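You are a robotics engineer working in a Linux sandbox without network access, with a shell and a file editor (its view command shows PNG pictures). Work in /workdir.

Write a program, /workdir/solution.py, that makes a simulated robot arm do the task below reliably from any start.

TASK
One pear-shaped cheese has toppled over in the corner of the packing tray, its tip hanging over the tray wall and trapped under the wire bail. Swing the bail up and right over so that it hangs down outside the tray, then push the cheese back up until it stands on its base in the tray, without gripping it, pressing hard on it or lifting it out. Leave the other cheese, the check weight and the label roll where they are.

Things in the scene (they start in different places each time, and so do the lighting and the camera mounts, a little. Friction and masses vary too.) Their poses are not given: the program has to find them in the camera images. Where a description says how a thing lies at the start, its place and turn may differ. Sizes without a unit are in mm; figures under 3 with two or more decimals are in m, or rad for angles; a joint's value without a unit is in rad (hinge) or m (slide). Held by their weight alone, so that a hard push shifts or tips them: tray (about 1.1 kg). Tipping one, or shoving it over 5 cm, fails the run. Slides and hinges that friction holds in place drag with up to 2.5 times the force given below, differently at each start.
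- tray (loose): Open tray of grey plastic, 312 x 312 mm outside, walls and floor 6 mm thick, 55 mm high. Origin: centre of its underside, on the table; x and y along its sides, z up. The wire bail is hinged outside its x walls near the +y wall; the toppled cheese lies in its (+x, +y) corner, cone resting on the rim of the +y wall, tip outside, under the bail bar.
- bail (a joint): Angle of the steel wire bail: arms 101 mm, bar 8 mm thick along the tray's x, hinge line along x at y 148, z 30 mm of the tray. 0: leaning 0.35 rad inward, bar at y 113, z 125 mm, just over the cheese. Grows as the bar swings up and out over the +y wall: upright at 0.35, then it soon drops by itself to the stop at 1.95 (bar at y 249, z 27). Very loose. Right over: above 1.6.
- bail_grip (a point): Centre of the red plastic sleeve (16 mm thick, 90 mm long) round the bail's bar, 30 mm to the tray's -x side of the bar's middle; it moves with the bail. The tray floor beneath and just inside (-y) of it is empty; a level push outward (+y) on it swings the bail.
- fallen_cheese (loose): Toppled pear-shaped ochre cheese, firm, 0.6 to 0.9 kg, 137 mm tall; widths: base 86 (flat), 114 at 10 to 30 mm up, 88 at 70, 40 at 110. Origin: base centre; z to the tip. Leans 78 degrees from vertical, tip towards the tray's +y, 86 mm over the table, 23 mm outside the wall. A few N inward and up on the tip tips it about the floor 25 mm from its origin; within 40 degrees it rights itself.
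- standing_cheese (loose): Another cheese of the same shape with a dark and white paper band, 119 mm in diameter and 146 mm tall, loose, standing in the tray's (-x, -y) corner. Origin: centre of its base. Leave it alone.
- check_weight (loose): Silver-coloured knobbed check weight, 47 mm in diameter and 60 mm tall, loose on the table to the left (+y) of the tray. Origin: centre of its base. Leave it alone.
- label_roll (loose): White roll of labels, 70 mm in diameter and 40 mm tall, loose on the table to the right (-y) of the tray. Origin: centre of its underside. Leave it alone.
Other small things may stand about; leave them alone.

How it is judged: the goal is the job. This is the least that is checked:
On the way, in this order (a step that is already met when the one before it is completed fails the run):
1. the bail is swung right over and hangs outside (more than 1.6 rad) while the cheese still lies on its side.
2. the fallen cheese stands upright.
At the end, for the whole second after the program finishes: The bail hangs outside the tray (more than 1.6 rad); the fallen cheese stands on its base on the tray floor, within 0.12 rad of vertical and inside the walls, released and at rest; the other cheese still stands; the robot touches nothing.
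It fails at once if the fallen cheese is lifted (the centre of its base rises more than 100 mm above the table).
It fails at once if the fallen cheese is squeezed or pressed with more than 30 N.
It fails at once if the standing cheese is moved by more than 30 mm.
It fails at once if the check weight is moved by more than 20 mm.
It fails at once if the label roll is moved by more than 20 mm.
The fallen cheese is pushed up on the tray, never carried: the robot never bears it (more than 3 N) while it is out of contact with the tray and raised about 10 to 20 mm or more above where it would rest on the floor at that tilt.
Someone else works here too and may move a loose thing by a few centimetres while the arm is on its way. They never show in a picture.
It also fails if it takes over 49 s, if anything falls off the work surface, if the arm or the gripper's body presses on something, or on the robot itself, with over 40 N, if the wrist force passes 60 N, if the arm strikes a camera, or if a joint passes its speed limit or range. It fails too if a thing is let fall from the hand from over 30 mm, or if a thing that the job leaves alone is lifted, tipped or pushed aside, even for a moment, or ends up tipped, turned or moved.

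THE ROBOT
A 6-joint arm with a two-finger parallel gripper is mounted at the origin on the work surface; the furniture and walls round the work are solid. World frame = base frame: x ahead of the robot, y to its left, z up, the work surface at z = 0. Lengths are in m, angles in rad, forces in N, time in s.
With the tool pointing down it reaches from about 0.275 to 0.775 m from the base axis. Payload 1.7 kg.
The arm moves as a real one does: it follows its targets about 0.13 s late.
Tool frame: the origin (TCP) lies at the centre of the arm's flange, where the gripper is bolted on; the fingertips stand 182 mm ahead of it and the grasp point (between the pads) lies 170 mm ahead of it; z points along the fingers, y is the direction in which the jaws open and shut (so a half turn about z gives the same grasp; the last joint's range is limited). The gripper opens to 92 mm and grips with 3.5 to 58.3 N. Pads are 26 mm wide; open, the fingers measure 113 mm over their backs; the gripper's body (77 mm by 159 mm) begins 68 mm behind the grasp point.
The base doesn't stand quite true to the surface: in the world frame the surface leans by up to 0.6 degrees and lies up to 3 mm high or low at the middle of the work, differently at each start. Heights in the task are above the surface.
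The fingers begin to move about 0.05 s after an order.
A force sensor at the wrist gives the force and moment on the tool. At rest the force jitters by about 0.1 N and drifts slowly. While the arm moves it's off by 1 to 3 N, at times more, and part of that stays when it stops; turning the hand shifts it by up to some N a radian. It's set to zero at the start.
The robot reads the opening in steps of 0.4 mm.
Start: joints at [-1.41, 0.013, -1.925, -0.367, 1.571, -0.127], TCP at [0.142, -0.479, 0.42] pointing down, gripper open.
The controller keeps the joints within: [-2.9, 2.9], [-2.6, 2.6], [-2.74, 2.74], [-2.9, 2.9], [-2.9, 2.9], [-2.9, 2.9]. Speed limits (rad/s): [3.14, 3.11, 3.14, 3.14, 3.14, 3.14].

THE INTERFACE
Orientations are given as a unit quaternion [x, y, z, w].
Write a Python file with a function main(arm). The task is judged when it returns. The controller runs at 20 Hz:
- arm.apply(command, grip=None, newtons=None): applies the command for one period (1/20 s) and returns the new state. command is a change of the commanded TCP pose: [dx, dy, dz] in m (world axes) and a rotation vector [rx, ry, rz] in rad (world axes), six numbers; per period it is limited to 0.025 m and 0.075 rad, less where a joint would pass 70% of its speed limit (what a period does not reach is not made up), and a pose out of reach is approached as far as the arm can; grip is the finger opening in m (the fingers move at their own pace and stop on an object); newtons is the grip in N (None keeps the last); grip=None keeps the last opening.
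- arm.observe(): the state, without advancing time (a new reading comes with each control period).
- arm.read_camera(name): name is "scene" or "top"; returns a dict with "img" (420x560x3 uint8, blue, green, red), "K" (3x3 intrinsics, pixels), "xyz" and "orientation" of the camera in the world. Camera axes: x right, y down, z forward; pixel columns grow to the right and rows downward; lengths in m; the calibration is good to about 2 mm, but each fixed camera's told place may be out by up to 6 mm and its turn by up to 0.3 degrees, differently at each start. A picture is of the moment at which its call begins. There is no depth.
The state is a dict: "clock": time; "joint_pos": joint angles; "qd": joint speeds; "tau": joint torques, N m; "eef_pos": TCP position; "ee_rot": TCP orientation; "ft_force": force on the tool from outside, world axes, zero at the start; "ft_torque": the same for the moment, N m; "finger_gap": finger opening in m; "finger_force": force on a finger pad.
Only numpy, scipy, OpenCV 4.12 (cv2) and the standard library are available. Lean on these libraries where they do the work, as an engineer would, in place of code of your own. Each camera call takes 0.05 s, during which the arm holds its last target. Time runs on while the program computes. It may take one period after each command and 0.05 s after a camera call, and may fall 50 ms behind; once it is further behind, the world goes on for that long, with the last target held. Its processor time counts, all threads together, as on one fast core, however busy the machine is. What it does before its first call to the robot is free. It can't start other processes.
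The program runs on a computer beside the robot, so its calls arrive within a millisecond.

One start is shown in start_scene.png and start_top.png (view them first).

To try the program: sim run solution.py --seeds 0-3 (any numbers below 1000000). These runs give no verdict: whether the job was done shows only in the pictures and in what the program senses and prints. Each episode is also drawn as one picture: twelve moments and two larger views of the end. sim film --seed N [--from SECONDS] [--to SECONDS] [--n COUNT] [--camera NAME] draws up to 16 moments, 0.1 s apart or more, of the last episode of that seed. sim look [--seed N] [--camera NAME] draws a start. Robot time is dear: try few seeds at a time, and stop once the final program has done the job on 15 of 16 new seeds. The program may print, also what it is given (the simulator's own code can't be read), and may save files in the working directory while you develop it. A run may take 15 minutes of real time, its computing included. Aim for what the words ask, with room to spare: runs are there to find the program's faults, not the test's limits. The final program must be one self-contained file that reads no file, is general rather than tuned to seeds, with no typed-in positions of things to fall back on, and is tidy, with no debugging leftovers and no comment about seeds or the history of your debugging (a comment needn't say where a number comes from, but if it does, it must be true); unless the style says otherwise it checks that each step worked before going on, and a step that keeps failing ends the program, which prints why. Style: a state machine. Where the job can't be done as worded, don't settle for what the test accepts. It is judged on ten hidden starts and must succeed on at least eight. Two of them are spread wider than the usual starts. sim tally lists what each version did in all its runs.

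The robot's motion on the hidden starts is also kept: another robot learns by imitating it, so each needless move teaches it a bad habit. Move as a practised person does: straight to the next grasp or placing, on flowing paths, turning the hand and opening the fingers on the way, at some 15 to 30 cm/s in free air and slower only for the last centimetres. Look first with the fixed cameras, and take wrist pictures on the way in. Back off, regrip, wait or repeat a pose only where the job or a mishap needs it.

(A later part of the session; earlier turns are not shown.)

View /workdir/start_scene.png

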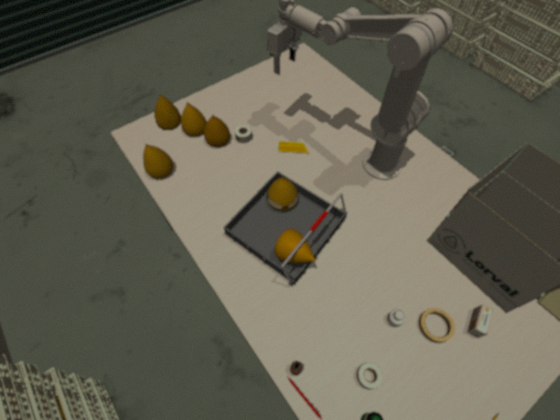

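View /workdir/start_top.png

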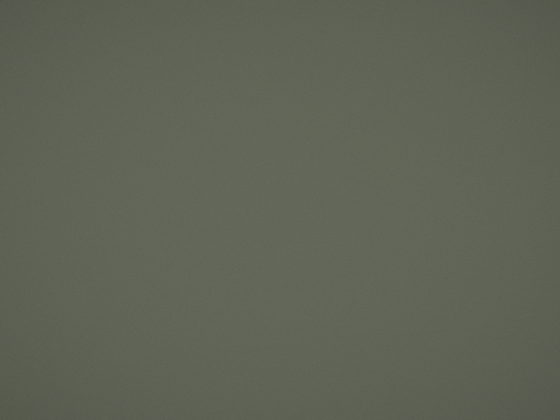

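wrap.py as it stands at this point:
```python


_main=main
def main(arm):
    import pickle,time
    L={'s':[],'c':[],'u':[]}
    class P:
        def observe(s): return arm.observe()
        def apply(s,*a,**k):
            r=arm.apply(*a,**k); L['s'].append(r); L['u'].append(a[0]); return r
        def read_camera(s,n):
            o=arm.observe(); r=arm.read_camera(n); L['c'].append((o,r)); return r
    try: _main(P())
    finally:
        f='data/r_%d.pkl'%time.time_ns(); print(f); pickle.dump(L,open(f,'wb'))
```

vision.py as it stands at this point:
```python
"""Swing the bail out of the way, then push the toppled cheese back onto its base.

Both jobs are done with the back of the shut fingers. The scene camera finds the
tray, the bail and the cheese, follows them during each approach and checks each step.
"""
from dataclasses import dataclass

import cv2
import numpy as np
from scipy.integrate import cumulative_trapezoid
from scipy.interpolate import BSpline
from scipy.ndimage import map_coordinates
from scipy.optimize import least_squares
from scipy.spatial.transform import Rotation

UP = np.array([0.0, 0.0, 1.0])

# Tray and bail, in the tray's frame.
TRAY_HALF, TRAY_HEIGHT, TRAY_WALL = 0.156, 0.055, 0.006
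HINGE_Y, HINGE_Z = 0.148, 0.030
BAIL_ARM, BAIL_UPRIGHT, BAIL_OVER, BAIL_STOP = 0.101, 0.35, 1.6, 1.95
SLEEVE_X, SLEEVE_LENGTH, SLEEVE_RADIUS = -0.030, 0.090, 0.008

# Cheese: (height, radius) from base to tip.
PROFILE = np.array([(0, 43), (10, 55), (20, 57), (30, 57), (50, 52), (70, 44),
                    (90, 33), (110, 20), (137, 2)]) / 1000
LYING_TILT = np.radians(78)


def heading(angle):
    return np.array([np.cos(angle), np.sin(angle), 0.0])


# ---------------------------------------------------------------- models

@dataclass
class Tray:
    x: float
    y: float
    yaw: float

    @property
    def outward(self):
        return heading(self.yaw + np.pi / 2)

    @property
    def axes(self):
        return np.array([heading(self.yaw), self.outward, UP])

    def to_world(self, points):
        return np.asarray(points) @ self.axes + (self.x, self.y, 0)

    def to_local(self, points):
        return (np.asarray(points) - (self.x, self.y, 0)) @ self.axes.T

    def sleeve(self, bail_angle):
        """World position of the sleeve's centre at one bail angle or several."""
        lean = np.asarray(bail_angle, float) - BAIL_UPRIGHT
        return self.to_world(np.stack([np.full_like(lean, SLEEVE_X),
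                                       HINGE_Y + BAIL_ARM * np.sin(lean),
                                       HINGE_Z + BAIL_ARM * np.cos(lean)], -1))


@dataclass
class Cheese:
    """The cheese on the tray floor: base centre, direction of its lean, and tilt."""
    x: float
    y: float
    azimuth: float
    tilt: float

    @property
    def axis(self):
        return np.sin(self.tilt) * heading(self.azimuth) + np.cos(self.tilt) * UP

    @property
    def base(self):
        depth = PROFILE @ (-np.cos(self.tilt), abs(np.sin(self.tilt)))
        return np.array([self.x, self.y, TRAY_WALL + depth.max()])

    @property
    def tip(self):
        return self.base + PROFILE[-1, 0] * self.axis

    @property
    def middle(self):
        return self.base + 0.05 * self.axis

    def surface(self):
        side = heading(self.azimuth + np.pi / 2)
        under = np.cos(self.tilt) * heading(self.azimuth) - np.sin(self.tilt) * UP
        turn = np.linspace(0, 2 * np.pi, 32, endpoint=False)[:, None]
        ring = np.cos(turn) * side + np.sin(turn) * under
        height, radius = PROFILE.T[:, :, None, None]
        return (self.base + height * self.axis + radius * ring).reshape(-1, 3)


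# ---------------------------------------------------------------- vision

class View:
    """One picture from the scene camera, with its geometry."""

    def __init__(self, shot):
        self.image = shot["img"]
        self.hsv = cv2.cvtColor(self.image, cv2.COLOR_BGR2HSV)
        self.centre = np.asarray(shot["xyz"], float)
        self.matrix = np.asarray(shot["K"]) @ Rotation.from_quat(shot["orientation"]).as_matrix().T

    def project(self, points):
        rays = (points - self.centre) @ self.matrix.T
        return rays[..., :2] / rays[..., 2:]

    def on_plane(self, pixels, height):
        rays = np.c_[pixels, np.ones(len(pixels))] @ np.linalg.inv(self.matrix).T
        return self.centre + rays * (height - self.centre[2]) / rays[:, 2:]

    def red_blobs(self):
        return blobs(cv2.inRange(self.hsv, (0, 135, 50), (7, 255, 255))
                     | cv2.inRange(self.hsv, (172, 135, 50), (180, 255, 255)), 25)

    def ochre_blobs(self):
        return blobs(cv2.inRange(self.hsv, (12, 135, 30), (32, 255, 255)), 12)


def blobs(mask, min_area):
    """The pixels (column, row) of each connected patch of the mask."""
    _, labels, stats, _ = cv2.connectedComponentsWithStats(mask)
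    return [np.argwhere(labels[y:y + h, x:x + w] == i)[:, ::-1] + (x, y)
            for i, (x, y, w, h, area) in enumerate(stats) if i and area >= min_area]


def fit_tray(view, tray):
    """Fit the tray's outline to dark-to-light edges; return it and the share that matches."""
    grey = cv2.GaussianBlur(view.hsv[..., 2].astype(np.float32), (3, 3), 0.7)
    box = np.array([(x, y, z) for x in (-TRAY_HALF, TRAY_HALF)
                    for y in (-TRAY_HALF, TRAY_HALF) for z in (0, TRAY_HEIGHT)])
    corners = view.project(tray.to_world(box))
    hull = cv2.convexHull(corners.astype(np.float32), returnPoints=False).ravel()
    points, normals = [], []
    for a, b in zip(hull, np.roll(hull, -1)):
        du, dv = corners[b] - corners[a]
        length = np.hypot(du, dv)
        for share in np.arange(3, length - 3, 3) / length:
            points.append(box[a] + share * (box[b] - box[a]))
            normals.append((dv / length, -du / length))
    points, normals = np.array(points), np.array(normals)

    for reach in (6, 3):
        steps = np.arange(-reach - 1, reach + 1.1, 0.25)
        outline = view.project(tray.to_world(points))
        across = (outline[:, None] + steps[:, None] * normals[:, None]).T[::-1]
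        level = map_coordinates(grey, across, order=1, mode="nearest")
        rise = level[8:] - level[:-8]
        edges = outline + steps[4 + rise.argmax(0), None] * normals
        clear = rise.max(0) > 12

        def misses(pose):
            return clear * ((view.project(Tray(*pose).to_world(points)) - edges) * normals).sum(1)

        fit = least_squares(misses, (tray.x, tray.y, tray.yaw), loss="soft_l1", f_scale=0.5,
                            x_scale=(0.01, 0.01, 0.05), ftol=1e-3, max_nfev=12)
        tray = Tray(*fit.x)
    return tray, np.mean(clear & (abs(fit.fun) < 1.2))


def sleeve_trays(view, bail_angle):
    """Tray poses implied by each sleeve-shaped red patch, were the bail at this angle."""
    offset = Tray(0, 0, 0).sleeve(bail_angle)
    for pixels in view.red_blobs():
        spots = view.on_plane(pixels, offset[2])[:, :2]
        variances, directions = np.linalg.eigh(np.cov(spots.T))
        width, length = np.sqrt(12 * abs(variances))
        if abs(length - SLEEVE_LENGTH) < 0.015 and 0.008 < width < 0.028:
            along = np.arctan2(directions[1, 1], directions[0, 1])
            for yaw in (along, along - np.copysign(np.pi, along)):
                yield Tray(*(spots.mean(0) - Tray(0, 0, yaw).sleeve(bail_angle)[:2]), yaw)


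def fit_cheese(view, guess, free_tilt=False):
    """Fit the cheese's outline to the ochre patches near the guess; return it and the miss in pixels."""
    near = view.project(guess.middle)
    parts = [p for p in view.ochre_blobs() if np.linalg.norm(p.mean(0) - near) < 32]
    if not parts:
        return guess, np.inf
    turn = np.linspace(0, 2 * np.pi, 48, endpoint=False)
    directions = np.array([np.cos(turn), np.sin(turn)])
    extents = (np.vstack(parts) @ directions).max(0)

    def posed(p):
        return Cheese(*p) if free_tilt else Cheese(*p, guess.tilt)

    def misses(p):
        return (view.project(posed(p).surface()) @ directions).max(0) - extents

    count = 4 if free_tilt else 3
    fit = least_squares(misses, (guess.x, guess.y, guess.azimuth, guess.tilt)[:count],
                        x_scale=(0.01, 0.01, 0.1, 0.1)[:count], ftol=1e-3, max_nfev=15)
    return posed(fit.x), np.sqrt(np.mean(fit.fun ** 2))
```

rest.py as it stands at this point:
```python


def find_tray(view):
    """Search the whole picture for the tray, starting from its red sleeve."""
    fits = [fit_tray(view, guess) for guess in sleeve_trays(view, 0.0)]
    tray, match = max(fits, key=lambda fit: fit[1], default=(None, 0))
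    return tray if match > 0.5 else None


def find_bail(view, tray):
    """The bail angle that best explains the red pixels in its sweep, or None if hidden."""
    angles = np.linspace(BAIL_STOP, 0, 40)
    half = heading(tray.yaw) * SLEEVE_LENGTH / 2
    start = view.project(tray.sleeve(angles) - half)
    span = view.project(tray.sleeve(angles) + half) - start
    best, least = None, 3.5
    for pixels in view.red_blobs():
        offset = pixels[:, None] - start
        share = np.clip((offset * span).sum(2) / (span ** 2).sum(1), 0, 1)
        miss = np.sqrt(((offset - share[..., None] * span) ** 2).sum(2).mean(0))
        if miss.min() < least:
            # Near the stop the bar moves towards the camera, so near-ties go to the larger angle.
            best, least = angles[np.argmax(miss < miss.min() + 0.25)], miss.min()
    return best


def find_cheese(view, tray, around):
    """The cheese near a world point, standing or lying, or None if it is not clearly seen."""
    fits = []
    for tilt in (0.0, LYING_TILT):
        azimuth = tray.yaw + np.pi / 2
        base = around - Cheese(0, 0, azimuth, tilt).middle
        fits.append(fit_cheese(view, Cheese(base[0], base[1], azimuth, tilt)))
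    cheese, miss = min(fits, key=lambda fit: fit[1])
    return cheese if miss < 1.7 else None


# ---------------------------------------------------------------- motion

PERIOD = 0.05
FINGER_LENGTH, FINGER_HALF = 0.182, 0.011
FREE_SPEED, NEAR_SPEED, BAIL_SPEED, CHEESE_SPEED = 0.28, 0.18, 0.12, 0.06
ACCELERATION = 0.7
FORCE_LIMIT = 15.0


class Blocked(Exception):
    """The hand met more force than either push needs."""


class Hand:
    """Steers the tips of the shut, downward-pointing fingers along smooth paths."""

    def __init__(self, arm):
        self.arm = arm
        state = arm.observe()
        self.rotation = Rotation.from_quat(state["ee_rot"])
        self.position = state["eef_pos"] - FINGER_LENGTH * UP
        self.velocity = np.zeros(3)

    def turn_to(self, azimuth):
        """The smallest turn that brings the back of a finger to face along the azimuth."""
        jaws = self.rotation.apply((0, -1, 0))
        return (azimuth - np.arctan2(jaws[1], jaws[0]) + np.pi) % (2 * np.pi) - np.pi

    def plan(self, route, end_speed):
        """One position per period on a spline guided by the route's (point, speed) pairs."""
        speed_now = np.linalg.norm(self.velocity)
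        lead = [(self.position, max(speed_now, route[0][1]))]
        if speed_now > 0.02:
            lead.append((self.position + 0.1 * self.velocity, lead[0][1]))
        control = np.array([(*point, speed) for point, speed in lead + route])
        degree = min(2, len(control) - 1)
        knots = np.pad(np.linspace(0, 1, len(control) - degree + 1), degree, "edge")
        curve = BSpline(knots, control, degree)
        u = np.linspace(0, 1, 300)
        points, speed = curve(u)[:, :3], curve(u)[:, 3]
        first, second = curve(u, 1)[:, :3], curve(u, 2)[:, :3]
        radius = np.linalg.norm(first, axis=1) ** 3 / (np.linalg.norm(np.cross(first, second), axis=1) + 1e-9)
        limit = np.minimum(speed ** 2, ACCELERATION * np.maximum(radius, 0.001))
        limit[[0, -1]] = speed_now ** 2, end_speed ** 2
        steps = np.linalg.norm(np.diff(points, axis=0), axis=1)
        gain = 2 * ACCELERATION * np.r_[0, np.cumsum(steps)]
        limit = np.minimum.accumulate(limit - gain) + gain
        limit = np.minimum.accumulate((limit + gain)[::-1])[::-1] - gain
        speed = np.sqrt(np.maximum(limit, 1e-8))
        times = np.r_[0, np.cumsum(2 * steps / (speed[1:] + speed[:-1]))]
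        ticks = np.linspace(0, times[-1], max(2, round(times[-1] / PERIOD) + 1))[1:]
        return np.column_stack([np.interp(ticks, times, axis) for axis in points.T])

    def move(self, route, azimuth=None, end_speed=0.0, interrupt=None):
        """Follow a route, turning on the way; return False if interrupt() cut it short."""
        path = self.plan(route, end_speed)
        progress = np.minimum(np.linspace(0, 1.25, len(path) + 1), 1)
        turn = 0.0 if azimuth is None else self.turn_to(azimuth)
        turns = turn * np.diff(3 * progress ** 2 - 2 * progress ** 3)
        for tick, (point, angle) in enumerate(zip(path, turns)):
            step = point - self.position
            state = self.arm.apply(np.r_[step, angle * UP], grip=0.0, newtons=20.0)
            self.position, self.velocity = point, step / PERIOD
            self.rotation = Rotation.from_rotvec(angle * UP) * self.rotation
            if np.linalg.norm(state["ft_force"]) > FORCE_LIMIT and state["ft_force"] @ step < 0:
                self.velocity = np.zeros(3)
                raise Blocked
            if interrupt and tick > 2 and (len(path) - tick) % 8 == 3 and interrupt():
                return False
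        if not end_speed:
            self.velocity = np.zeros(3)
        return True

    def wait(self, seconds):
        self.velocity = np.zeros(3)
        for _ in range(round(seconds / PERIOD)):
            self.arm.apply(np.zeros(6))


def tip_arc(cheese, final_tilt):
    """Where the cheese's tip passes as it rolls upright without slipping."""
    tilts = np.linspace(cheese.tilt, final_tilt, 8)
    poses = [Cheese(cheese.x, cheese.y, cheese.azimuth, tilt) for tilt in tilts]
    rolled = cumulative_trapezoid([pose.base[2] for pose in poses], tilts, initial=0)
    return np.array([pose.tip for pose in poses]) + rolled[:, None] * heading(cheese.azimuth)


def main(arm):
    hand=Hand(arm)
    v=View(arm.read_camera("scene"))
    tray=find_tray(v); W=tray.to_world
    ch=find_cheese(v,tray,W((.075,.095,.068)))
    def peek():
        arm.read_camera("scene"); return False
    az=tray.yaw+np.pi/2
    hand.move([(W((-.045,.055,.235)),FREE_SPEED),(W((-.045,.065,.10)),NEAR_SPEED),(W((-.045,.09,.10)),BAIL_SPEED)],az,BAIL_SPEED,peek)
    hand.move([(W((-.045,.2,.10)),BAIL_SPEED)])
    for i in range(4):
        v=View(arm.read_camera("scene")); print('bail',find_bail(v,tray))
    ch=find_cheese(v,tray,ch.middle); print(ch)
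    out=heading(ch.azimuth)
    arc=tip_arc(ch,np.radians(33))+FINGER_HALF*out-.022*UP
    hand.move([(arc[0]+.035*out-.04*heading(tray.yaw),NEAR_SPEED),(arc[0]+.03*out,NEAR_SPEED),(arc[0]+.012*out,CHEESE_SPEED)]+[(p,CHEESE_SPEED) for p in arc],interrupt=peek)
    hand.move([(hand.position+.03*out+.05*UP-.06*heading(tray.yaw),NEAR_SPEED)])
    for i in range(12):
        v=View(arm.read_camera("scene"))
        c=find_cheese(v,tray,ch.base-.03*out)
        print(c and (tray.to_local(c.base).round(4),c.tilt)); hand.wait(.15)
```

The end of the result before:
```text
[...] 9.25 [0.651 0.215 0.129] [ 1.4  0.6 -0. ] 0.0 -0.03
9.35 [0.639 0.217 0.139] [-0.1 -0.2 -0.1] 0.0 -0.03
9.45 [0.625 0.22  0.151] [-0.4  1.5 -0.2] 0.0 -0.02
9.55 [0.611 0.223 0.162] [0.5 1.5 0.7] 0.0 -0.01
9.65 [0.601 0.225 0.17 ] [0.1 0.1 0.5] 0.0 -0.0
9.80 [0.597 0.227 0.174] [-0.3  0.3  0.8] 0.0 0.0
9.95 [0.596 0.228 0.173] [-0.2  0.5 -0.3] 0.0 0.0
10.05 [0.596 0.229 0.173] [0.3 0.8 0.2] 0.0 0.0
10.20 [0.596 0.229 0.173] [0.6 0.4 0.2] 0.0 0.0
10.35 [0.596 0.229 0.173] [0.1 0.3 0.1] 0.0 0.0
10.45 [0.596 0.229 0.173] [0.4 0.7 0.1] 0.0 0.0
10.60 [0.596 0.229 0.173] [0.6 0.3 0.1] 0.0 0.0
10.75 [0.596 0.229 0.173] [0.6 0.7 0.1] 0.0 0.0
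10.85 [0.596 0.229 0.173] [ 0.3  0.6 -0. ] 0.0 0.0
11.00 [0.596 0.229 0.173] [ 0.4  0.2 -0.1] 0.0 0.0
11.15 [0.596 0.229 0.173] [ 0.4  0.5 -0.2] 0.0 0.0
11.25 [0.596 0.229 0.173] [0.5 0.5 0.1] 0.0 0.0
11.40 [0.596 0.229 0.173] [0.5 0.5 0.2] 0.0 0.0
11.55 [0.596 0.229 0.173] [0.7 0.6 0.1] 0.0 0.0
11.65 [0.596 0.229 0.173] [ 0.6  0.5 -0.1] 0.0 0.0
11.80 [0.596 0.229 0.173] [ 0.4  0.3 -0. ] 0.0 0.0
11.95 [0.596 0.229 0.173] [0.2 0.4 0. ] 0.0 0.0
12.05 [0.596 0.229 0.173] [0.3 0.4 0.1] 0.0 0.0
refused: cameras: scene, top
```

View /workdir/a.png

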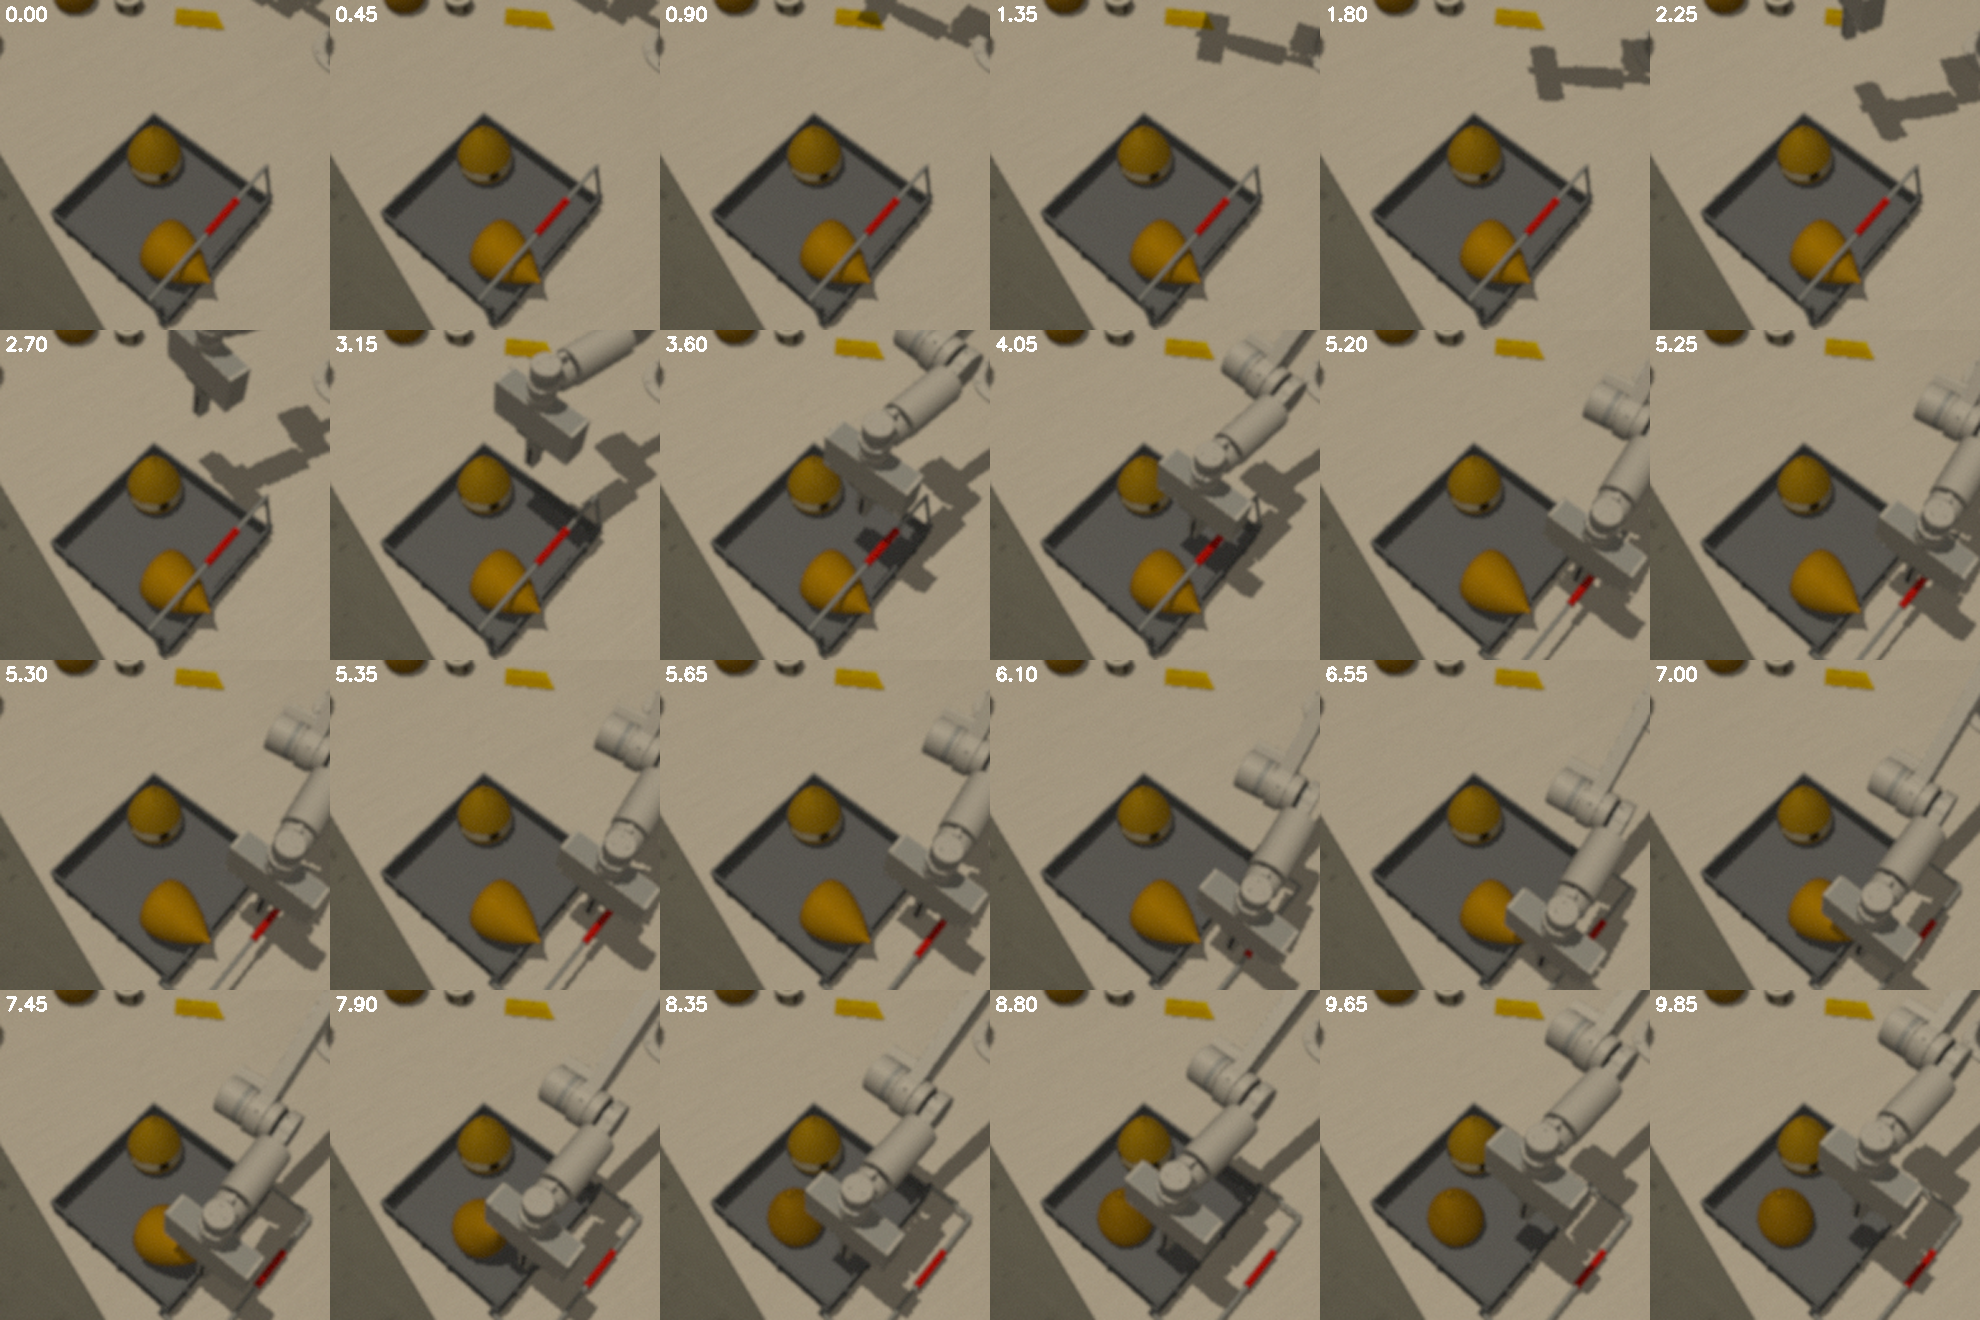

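```bash
cd /workdir; f=$(sim film --seed 1 --from 7.0 --to 8.1 --n 12 --camera scene | grep -o '/workdir.*png'); python3 -c "
import cv2,numpy as np,pickle,glob
im=cv2.imread('$f');print(im.shape)
cv2.imwrite('b.png',cv2.resize(im,None,fx=1.6,fy=1.6,interpolation=cv2.INTER_CUBIC))
from vision import *
L=pickle.load(open(sorted(glob.glob('data/r_*'))[-1],'rb'))
for s in L['s']:
  if 6.7<s['clock']<7.8: print(round(s['clock'],2),s['ft_force'].round(1),s['ft_torque'].round(2),round(s['finger_force'],2),s['finger_gap'])
T=[]
for i in (0,3,5,6,7,13,14,15):
  o,c=L['c'][i];v=View(c);R=Rotation.from_quat(o['ee_rot'])
  P=o['eef_pos']+R.apply([(a*.013,b*(.0105+o['finger_gap']/2),.182) for a,b in((1,1),(1,-1),(-1,-1),(-1,1))])
  p=v.project(P);q=np.maximum((p.mean(0)-(25,35)).astype(int),0)
  im=cv2.resize(c['img'][q[1]:q[1]+60,q[0]:q[0]+60],None,fx=8,fy=8,interpolation=cv2.INTER_CUBIC)
  cv2.polylines(im,[((p-q+.5)*8).astype(np.int32)],True,(0,255,0));T.append(im)
cv2.imwrite('a.png',np.vstack([np.hstack(T[:4]),np.hstack(T[4:])]))
"
```

View /workdir/b.png

View /workdir/a.png

```text
(675, 1200, 3)
6.75 [ 0.4  0.7 -0.1] [0.03 0.   0.01] 0.0 0.00036
6.8 [-0.2  1.2 -1.4] [ 0.02 -0.01  0.01] 0.0 0.00036
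6.85 [ 0.1  1.2 -0.7] [ 0.02 -0.01  0.02] 0.0 0.00036
6.9 [-0.4  2.1 -0.8] [ 0.33  0.09 -0.01] 0.95 0.00036
6.95 [-1.5  2.8  0.3] [ 0.34  0.09 -0.  ] 0.93 0.00036
7.0 [-0.3  1.9  0.2] [ 0.27  0.08 -0.  ] 0.72 0.00036
7.1 [-0.7  1.8  0.6] [ 0.2   0.07 -0.  ] 0.55 0.00036
7.15 [-0.6  3.1  0.9] [ 0.3   0.1  -0.01] 0.83 0.00036
7.2 [-1.1  3.2  1. ] [ 0.45  0.13 -0.01] 1.25 0.00036
7.25 [-0.8  3.   1.2] [ 0.45  0.12 -0.  ] 1.25 0.00036
7.3 [-0.7  2.4  1. ] [ 0.44  0.12 -0.01] 1.25 0.00036
7.35 [-1.4  2.5  2.2] [ 0.45  0.11 -0.01] 1.29 0.00036
7.4 [-0.4  2.7  2.2] [ 0.44  0.12 -0.  ] 1.28 0.00036
7.45 [-0.2  3.4  3.2] [ 0.45  0.12 -0.  ] 1.31 0.00036
7.55 [-0.2  1.   1.1] [0.15 0.02 0.01] 0.43 0.00036
7.6 [ 0.3  0.9 -0.2] [ 0.03 -0.01  0.01] 0.0 0.00036
7.65 [ 0.1  0.1 -0.1] [ 0.02 -0.01  0.  ] 0.0 0.00036
7.7 [0.1 0.3 0. ] [ 0.02 -0.    0.02] 0.0 0.00036
7.75 [-0.1 -0.3  0.8] [ 0.02 -0.01  0.01] 0.0 0.00036
```

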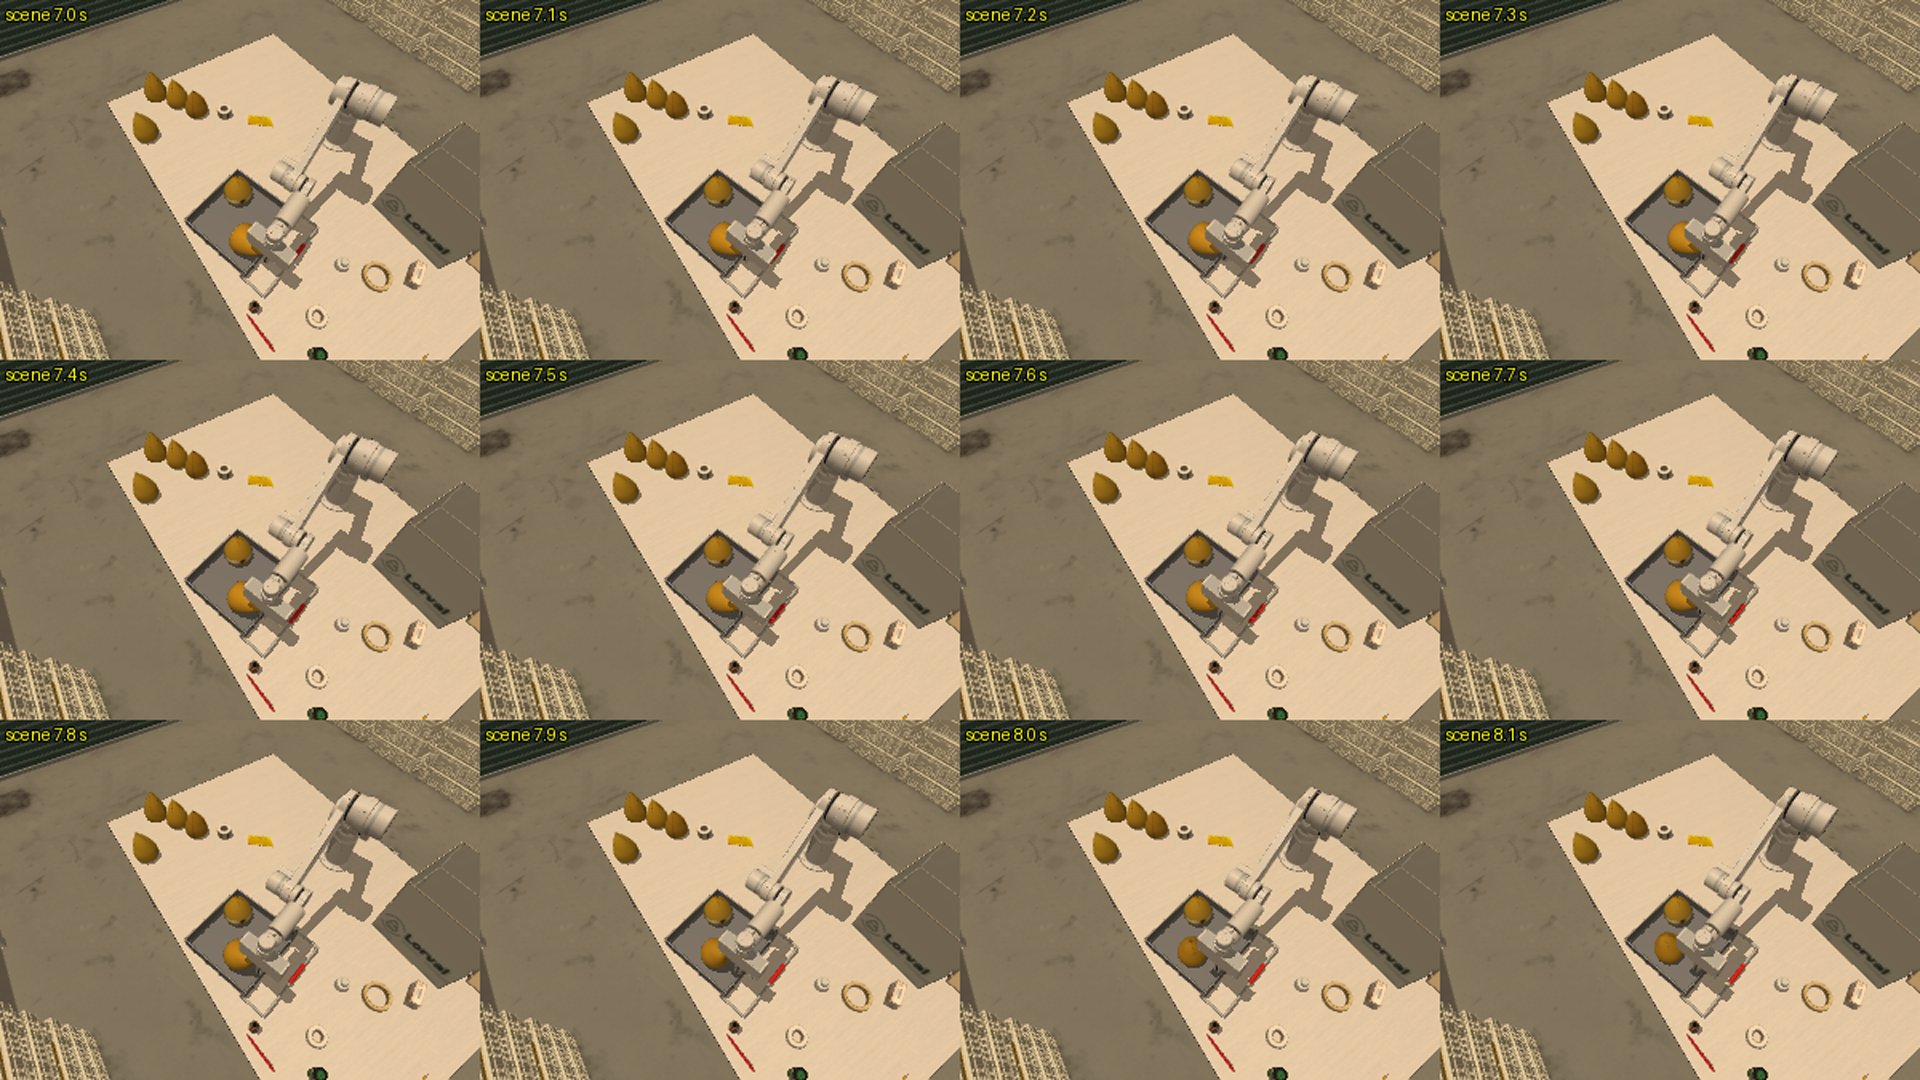

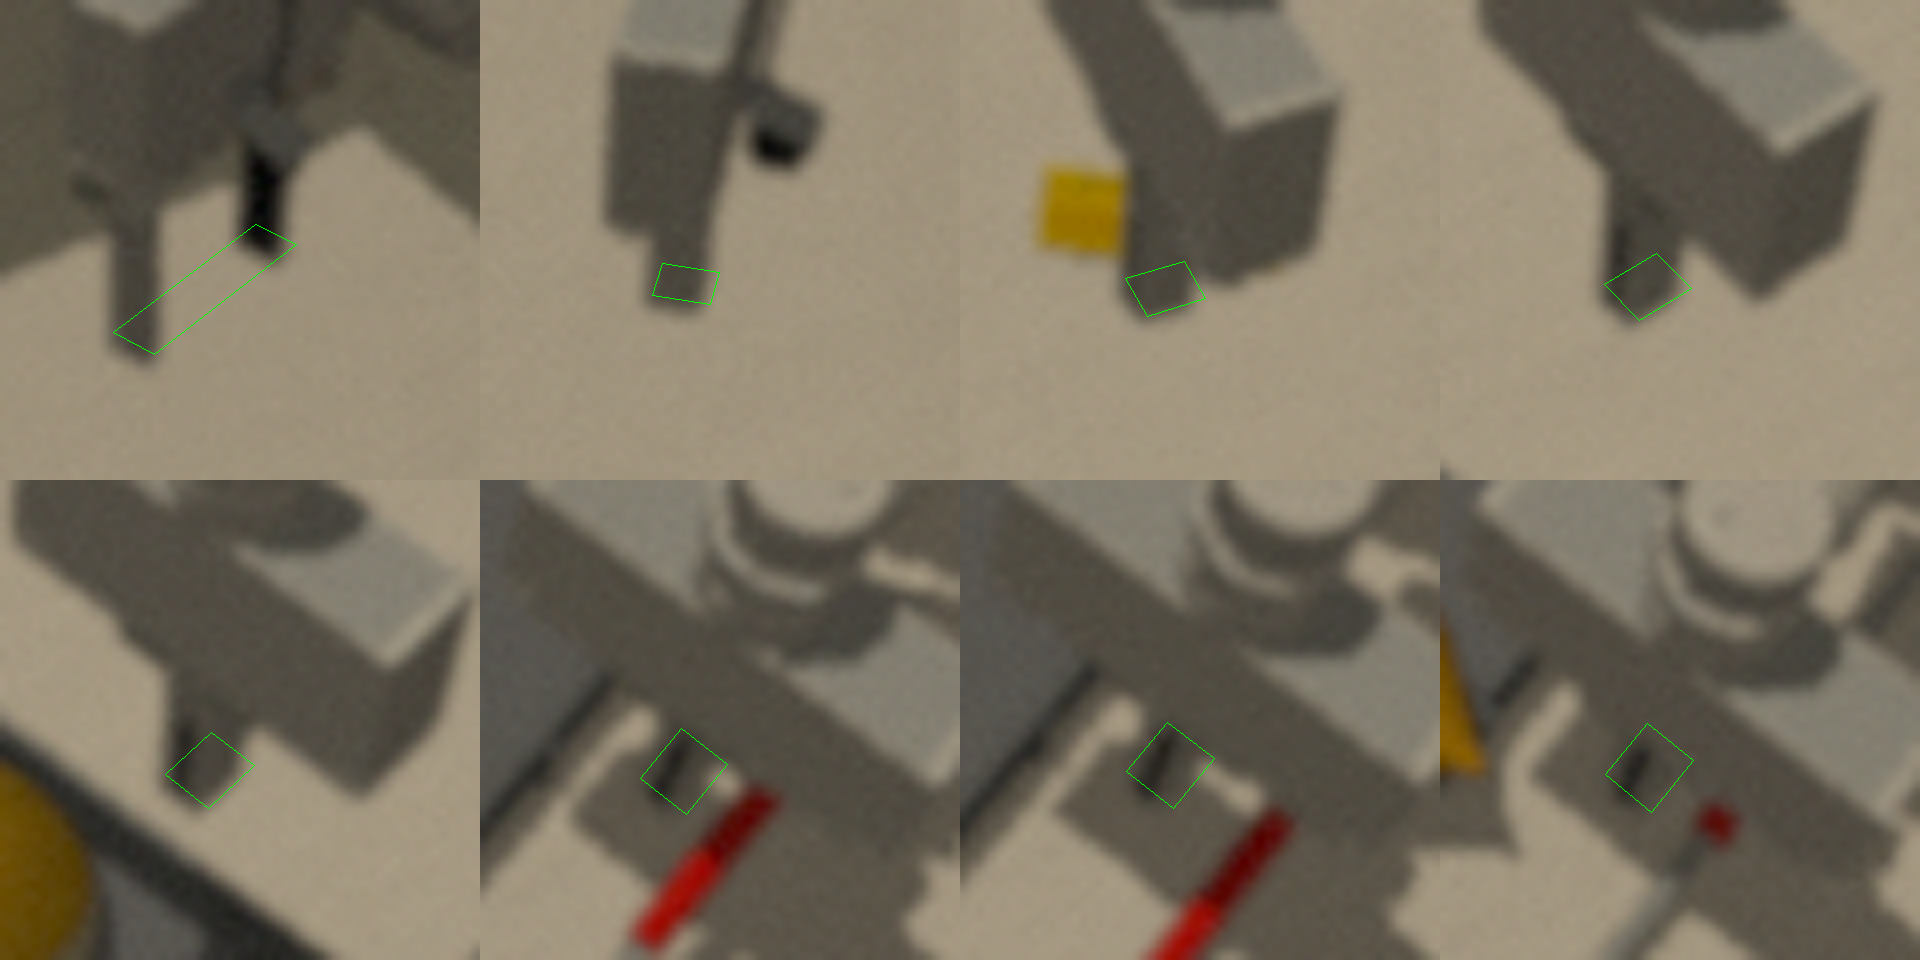

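```bash
cd /workdir; python3 - <<'E'
s=open('vision.py').read()+open('rest.py').read()
s=s[:s.index('def main(arm)')]
s=s.replace("(0, 135, 50)","(0, 135, 35)").replace("(172, 135, 50)","(172, 135, 35)")
s=s.replace('''    near = view.project(guess.middle)
    parts = [p for p in view.ochre_blobs() if np.linalg.norm(p.mean(0) - near) < 32]
''','''    near = guess.middle
    parts = [pixels for pixels in view.ochre_blobs
             if np.linalg.norm(view.on_plane(pixels, near[2]).mean(0) - near) < 0.09]
''')
s=s.replace("view.red_blobs()","view.red_blobs").replace("    def red_blobs","    @cached_property\n    def red_blobs").replace("    def ochre_blobs","    @cached_property\n    def ochre_blobs")
s=s.replace("from dataclasses import dataclass\n","from collections import Counter\nfrom dataclasses import dataclass\nfrom functools import cached_property\n")
s=s.replace("[pose.base[2] for pose","[pose.base[2] - TRAY_WALL for pose")
a=s.index("    def __init__(self, arm):"); b=s.index("    def plan(")
s=s[:a]+'''    def __init__(self, arm):
        self.arm = arm
        self.locate()

    def locate(self):
        """Take the resting arm's pose as the commanded one."""
        state = self.arm.observe()
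        self.position = state["eef_pos"] - FINGER_LENGTH * UP
        self.velocity = np.zeros(3)
        back = Rotation.from_quat(state["ee_rot"]).apply((0, -1, 0))
        self.azimuth = np.arctan2(back[1], back[0])

'''+s[b:]
a=s.index("    def move("); b=s.index("    def wait(")
s=s[:a]+'''    def step_to(self, point, azimuth):
        step = point - self.position
        state = self.arm.apply(np.r_[step, (azimuth - self.azimuth) * UP], grip=0.0, newtons=20.0)
        self.position, self.azimuth = point, azimuth
        if np.linalg.norm(state["ft_force"]) > FORCE_LIMIT and state["ft_force"] @ step < 0:
            raise Blocked(state["ft_force"])

    def move(self, route, azimuth=None, end_speed=0.0, target_moved=None):
        """Follow a route, turning on the way; return False if target_moved() cut it short."""
        path = self.plan(route, end_speed)
        velocities = np.diff(path, axis=0, prepend=[self.position]) / PERIOD
        turn = 0.0 if azimuth is None else (azimuth - self.azimuth + np.pi) % (2 * np.pi) - np.pi
        progress = np.minimum(np.linspace(0, 1.25, len(path) + 1)[1:], 1)
        azimuths = self.azimuth + turn * (3 * progress ** 2 - 2 * progress ** 3)
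        tick = 0
        while tick < len(path):
            # A picture holds the target for a second period, so that target stands for two ticks.
            look = target_moved and tick > 3 and (len(path) - tick) % LOOK_TICKS == 4
            span = slice(tick, tick + (2 if look else 1))
            self.step_to(path[span].mean(0), azimuths[span].mean())
            self.velocity, tick = velocities[tick], span.stop
            if look and target_moved():
                return False
        if not end_speed:
            self.velocity = np.zeros(3)
        return True

'''+s[b:]
s=s.replace("FORCE_LIMIT = 15.0\n","FORCE_LIMIT = 12.0\nLOOK_TICKS = 7\n")
s+='''# ---------------------------------------------------------------- state machine

CLEAR_HEIGHT = 0.19                 # fingertips pass over everything in the tray
BAIL_PUSH_HEIGHT = 0.10
RELEASE_TILT = np.radians(40)       # from here the cheese rights itself
MAX_FAILURES = 3


class Job:
    """Each state is a method that returns the next state, or None at the end."""

    def __init__(self, arm):
        self.arm = arm
        self.hand = Hand(arm)
        self.tray = self.cheese = None
        self.failures = Counter()

    def run(self):
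        state = self.survey
        while state:
            try:
                state = state()
            except Blocked:
                state = self.retry("the hand is blocked", self.back_off)

    def retry(self, reason, state):
        self.failures[reason] += 1
        if self.failures[reason] >= MAX_FAILURES:
            print(f"Giving up: {reason}.")
            return None
        print(f"Trying again: {reason}.")
        return state

    def look(self):
        return View(self.arm.read_camera("scene"))

    def lane(self, y, z):
        """A point in the plane where the fingers meet the sleeve and stay clear of the cheese."""
        x = np.clip(self.tray.to_local(self.cheese.middle)[0] - 0.10, -0.07, SLEEVE_X - 0.01)
        return self.tray.to_world((x, y, z))

    def over(self, point):
        """The start of a route that comes down on the point from clear above."""
        here = self.hand.position
        height = max(here[2], CLEAR_HEIGHT)
        rise = [(np.r_[here[:2], height], NEAR_SPEED)] if here[2] < CLEAR_HEIGHT - 0.03 else []
        return rise + [(np.r_[point[:2], height], FREE_SPEED)]

    def scene_moved(self):
        """Look again, and take up the new poses if the tray or the cheese has been shifted."""
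        view = self.look()
        tray = find_tray(view) or self.tray
        cheese = find_cheese(view, tray, tray.to_world(self.tray.to_local(self.cheese.middle)))
        if cheese is None or not cheese.tilt:
            cheese = self.cheese
        shift = max(np.linalg.norm(tray.sleeve(0) - self.tray.sleeve(0)),
                    np.linalg.norm(cheese.middle - self.cheese.middle))
        if shift < 0.008:
            return False
        print(f"Something was moved by {1000 * shift:.0f} mm; following it.")
        self.tray, self.cheese = tray, cheese
        return True

    def survey(self):
        view = self.look()
        self.tray = find_tray(view) or self.tray
        if self.tray:
            corner = self.tray.to_world((TRAY_HALF / 2, TRAY_HALF / 2, TRAY_HEIGHT))
            self.cheese = find_cheese(view, self.tray, corner) or self.cheese
        if self.cheese:
            return self.reach_bail
        self.hand.wait(0.3)
        return self.retry("the tray with the fallen cheese is not in view", self.survey)

    def reach_bail(self):
        route = self.over(self.lane(0.055, 0)) + [(self.lane(0.065, BAIL_PUSH_HEIGHT), NEAR_SPEED),
                                                  (self.lane(0.088, BAIL_PUSH_HEIGHT), BAIL_SPEED)]
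        arrived = self.hand.move(route, self.tray.yaw + np.pi / 2, BAIL_SPEED, self.scene_moved)
        return self.swing_bail if arrived else self.reach_bail

    def swing_bail(self):
        """Push the sleeve well past upright, then sink outside the wall as the bail drops away."""
        self.hand.move([(self.lane(0.15, BAIL_PUSH_HEIGHT), NEAR_SPEED),
                        (self.lane(0.202, BAIL_PUSH_HEIGHT), BAIL_SPEED),
                        (self.lane(*OUTSIDE_WALL), BAIL_SPEED)])
        return self.check_bail

    def check_bail(self):
        deadline = self.arm.observe()["clock"] + 2.5
        while self.arm.observe()["clock"] < deadline:
            view = self.look()
            if bail_is_over(view, self.tray):
                self.bail_done = True
                return self.aim
        self.tray = find_tray(view) or self.tray
        if bail_is_over(view, self.tray):
            return self.check_bail
        return self.retry("the bail does not hang outside", self.reach_bail)

    def aim(self):
        cheese = find_cheese(self.look(), self.tray, self.cheese.middle)
        if cheese is None or not cheese.tilt:
            return self.withdraw
        if self.tray.to_local(cheese.tip)[1] < TRAY_HALF - TRAY_WALL:
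            print("Giving up: the cheese's tip no longer rests on the wall.")
            return None
        self.cheese = cheese
        return self.reach_cheese

    def push_path(self):
        """Fingertip positions that follow the tip, rising a little faster so that friction lifts it."""
        arc = tip_arc(self.cheese, RELEASE_TILT)
        overlap = np.interp(np.linspace(0, 1, len(arc)), (0, 0.5), (0.022, 0.015))
        return arc + FINGER_HALF * heading(self.cheese.azimuth) - overlap[:, None] * UP

    def reach_cheese(self):
        touch, back = self.push_path()[0], heading(self.cheese.azimuth)
        aside = heading(self.cheese.azimuth + np.pi / 2)
        route = [(touch + 0.028 * back + 0.04 * aside, FREE_SPEED),
                 (touch + 0.028 * back, NEAR_SPEED),
                 (touch + 0.012 * back, CHEESE_SPEED)]
        arrived = self.hand.move(route, self.cheese.azimuth, CHEESE_SPEED, self.scene_moved)
        return self.push_cheese if arrived else self.reach_cheese

    def push_cheese(self):
        path = self.push_path()
        speeds = np.linspace(CHEESE_SPEED, 1.5 * CHEESE_SPEED, len(path))
        self.hand.move(list(zip(path, speeds)), end_speed=speeds[-1])
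        return self.withdraw

    def withdraw(self):
        """Rise clear of the cheese, to the side that leaves it in the camera's view."""
        self.hand.move([(self.lane(0.13, CLEAR_HEIGHT), FREE_SPEED)])
        return self.check_cheese

    def check_cheese(self):
        """Watch until the cheese is still, then see whether it stands inside the walls."""
        deadline = self.arm.observe()["clock"] + 6.0
        places = []
        while len(places) < 4 or np.ptp(places[-4:], axis=0).max() > 0.0007:
            if self.arm.observe()["clock"] > deadline:
                return self.retry("the cheese is not seen at rest, upright or on the wall", self.check_cheese)
            view = self.look()
            cheese = find_cheese(view, self.tray, self.cheese.base)
            places = places + [cheese.middle] if cheese else []
            self.hand.wait(PERIOD)
        if cheese.tilt:
            self.cheese = cheese
            return self.retry("the cheese still lies on its side", self.return_outside)
        if abs(self.tray.to_local(cheese.base)[:2]).max() > TRAY_HALF - PROFILE[0, 1]:
            print("Giving up: the cheese stands, but not inside the walls.")
        elif not bail_is_over(view, self.tray):
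            print("The cheese stands, but the bail is no longer seen hanging outside.")
        else:
            print("Done: the bail hangs outside and the cheese stands in the tray.")
        return None

    def return_outside(self):
        spot = self.lane(*OUTSIDE_WALL)
        self.hand.move(self.over(spot) + [(spot, NEAR_SPEED)])
        return self.aim

    def back_off(self):
        """Give way to the force that stopped the hand, then take up the unfinished step."""
        force = self.arm.observe()["ft_force"]
        self.hand.wait(0)
        self.hand.move([(self.hand.position + 0.03 * force / np.linalg.norm(force), NEAR_SPEED)])
        self.hand.wait(0.4)
        self.hand.locate()
        return self.withdraw if self.bail_done else self.survey


def main(arm):
    cv2.setNumThreads(1)
    Job(arm).run()
'''
s=s.replace('raise Blocked(state["ft_force"])','self.velocity = np.zeros(3)\n            raise Blocked').replace("        self.hand.wait(0)\n","")
s=s.replace("        self.failures = Counter()","        self.bail_done = False\n        self.failures = Counter()")
s=s.replace("BAIL_PUSH_HEIGHT = 0.10\n","BAIL_PUSH_HEIGHT = 0.10\nOUTSIDE_WALL = (0.205, 0.072)       # tray y and z at which the bail stroke ends\n")
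s=s.replace('''    fits = [fit_tray(view, guess) for guess in sleeve_trays(view, 0.0)]
    tray, match = max(fits, key=lambda fit: fit[1], default=(None, 0))
    return tray if match > 0.5 else None
''','''    guesses = [tray for angle in (0.0, BAIL_STOP) for tray in sleeve_trays(view, angle)]
    if not guesses:
        return None
    grid = np.linspace(-0.9 * TRAY_HALF, 0.9 * TRAY_HALF, 12)
    floor = np.array([(x, y, TRAY_HEIGHT / 2) for x in grid for y in grid])

    def blueness(tray):
        """The tray and its cheeses hold less blue than the pale table does."""
        rows_columns = view.project(tray.to_world(floor)).T[::-1]
        return map_coordinates(view.image[..., 0], rows_columns, order=0, cval=255).mean()

    for guess in sorted(guesses, key=blueness):
        tray, match = fit_tray(view, guess)
        if match > 0.55:
            return tray
    return None
''')
s=s.replace('''def find_cheese(''','''def bail_is_over(view, tray):
    angle = find_bail(view, tray)
    return angle is not None and angle > BAIL_OVER + 0.05


def find_cheese(''')
open('solution.py','w').write(s)
w=open('wrap.py').read()
w=w.replace("    try: _main","""    L['st']=[]
    def deco(n):
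        f=getattr(Job,n)
        def g(self):
            L['st'].append((n,arm.observe()['clock'],self.tray and vars(self.tray),self.cheese and vars(self.cheese))); return f(self)
        setattr(Job,n,g)
    for n in 'survey reach_bail swing_bail check_bail aim reach_cheese push_cheese withdraw check_cheese return_outside back_off'.split(): deco(n)
    try: _main""").replace("print(f);","print(f,' '.join('%s@%.2f'%x[:2] for x in L['st']));")
open('wrap.py','w').write(w)
E
cat > ana.py <<'E'
import sys,glob,pickle
from solution import *
T=[]
for f in sorted(glob.glob('data/r_*'))[-int(sys.argv[1]):]:
    L=pickle.load(open(f,'rb')); st={x[0]:x for x in L['st'][::-1]}
    if 'push_cheese' not in st: print(f,'no push'); continue
    _,t0,tr,ch=st['push_cheese']; tr=Tray(**tr); ch=Cheese(**ch); t1=st['withdraw'][1]
    S=[s for s in L['s'] if t0-.3<s['clock']<t1+1.5]
    on=[s for s in S if s['finger_force']>.1]; off=[s for s in S if s['finger_force']==0]
    m=lambda A,k:np.mean([s[k] for s in A],0)
    F=(m(on,'ft_force')-m(off,'ft_force'))@tr.axes.T; M=(m(on,'ft_torque')-m(off,'ft_torque'))@tr.axes.T
    v=View(L['c'][-1][1]); c=find_cheese(v,tr,ch.base); e=c and fit_cheese(v,c)[1]; t2,mt=fit_tray(v,tr)
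    loc=lambda s:(tr.to_local(s['eef_pos']-.182*UP)[1:]*1e3).round()
    print(f[-10:-4],'tray',np.round([tr.x,tr.y,tr.yaw],2),'tip',(tr.to_local(ch.tip)[:2]*1e3).round(),'touch',loc(on[0]),loc(on[-1]),'F',F.round(1),'lat %.1f'%(M[2]/M[0]*160),'end',c and (tr.to_local(c.base)[:2]*1e3).round(),c and (c.tilt,round(float(e),2)),'bail',find_bail(v,tr),'dtray %.1f'%(1e3*np.hypot(t2.x-tr.x,t2.y-tr.y)))
    o=(v.project(tr.to_world((0,0.03,.05)))-90).astype(int)
    T.append(cv2.resize(v.image[o[1]:o[1]+180,o[0]:o[0]+180],(400,400),interpolation=cv2.INTER_CUBIC))
T+=[T[0]*0]*(-len(T)%4)
cv2.imwrite('a.png',np.vstack([np.hstack(T[i:i+4]) for i in range(0,len(T),4)]))
E
cat solution.py wrap.py > dev.py; sim run dev.py --seeds 2-5; python3 ana.py 4
```

View /workdir/a.png

```text
seed 2: ran (9.45 s)
  peaks (forces smoothed over 0.04 s; joint_speed as a share of its limit): {'wrist_N': 2.41, 'joint_speed': 0.29}
  printed:
    Done: the bail hangs outside and the cheese stands in the tray.
    data/r_1799217235609290004.pkl survey@0.00 reach_bail@0.05 swing_bail@3.40 check_bail@4.35 aim@4.50 reach_cheese@4.55 push_cheese@5.40 withdraw@6.90 check_cheese@7.75
seed 3: ran (9.25 s)
  peaks (forces smoothed over 0.04 s; joint_speed as a share of its limit): {'wrist_N': 2.03, 'joint_speed': 0.33}
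  printed:
    Done: the bail hangs outside and the cheese stands in the tray.
    data/r_1799217227311607316.pkl survey@0.00 reach_bail@0.05 swing_bail@3.25 check_bail@4.20 aim@4.40 reach_cheese@4.45 push_cheese@5.25 withdraw@6.75 check_cheese@7.55
seed 4: ran (9.6 s)
  peaks (forces smoothed over 0.04 s; joint_speed as a share of its limit): {'wrist_N': 2.57, 'joint_speed': 0.32}
  printed:
    Done: the bail hangs outside and the cheese stands in the tray.
    data/r_1799217231368984663.pkl survey@0.00 reach_bail@0.05 swing_bail@3.25 check_bail@4.20 aim@4.45 reach_cheese@4.50 push_cheese@5.35 withdraw@6.85 check_cheese@7.70
seed 5: ran (9.3 s)
  peaks (forces smoothed over 0.04 s; joint_speed as a share of its limit): {'wrist_N': 1.97, 'joint_speed': 0.38}
  printed:
    Done: the bail hangs outside and the cheese stands in the tray.
    data/r_1799217228393726024.pkl survey@0.00 reach_bail@0.05 swing_bail@3.40 check_bail@4.35 aim@4.45 reach_cheese@4.50 push_cheese@5.30 withdraw@6.80 check_cheese@7.60
seed 2 drawn, picture: /workdir/pics/film_17_2.png
seed 3 drawn, picture: /workdir/pics/film_17_3.png
seed 4 drawn, picture: /workdir/pics/film_17_4.png
seed 5 drawn, picture: /workdir/pics/film_17_5.png
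4 run
607316 tray [ 0.59 -0.04  0.03] tip [ 57. 177.] touch [187.  65.] [169.  91.] F [-0.5  0.9 -0.1] lat -3.2 end [ 53. -15.] (0.0, 0.81) bail 1.95 dtray 0.9
726024 tray [ 0.62 -0.04 -0.17] tip [ 56. 176.] touch [189.  64.] [172.  86.] F [-0.2  0.5 -0. ] lat -9.6 end [ 51. -10.] (0.0, 0.78) bail 1.95 dtray 0.5
984663 tray [ 0.52 -0.02 -0.29] tip [ 76. 177.] touch [195.  62.] [171.  88.] F [-0.1  0.7 -0.2] lat -2.2 end [ 69. -16.] (0.0, 1.01) bail 1.95 dtray 0.3
290004 tray [ 0.45  0.06 -0.28] tip [ 73. 175.] touch [179.  76.] [156. 101.] F [-0.1  0.8 -0.3] lat 5.3 end [66. -9.] (0.0, 0.43) bail 1.9 dtray 0.8
```

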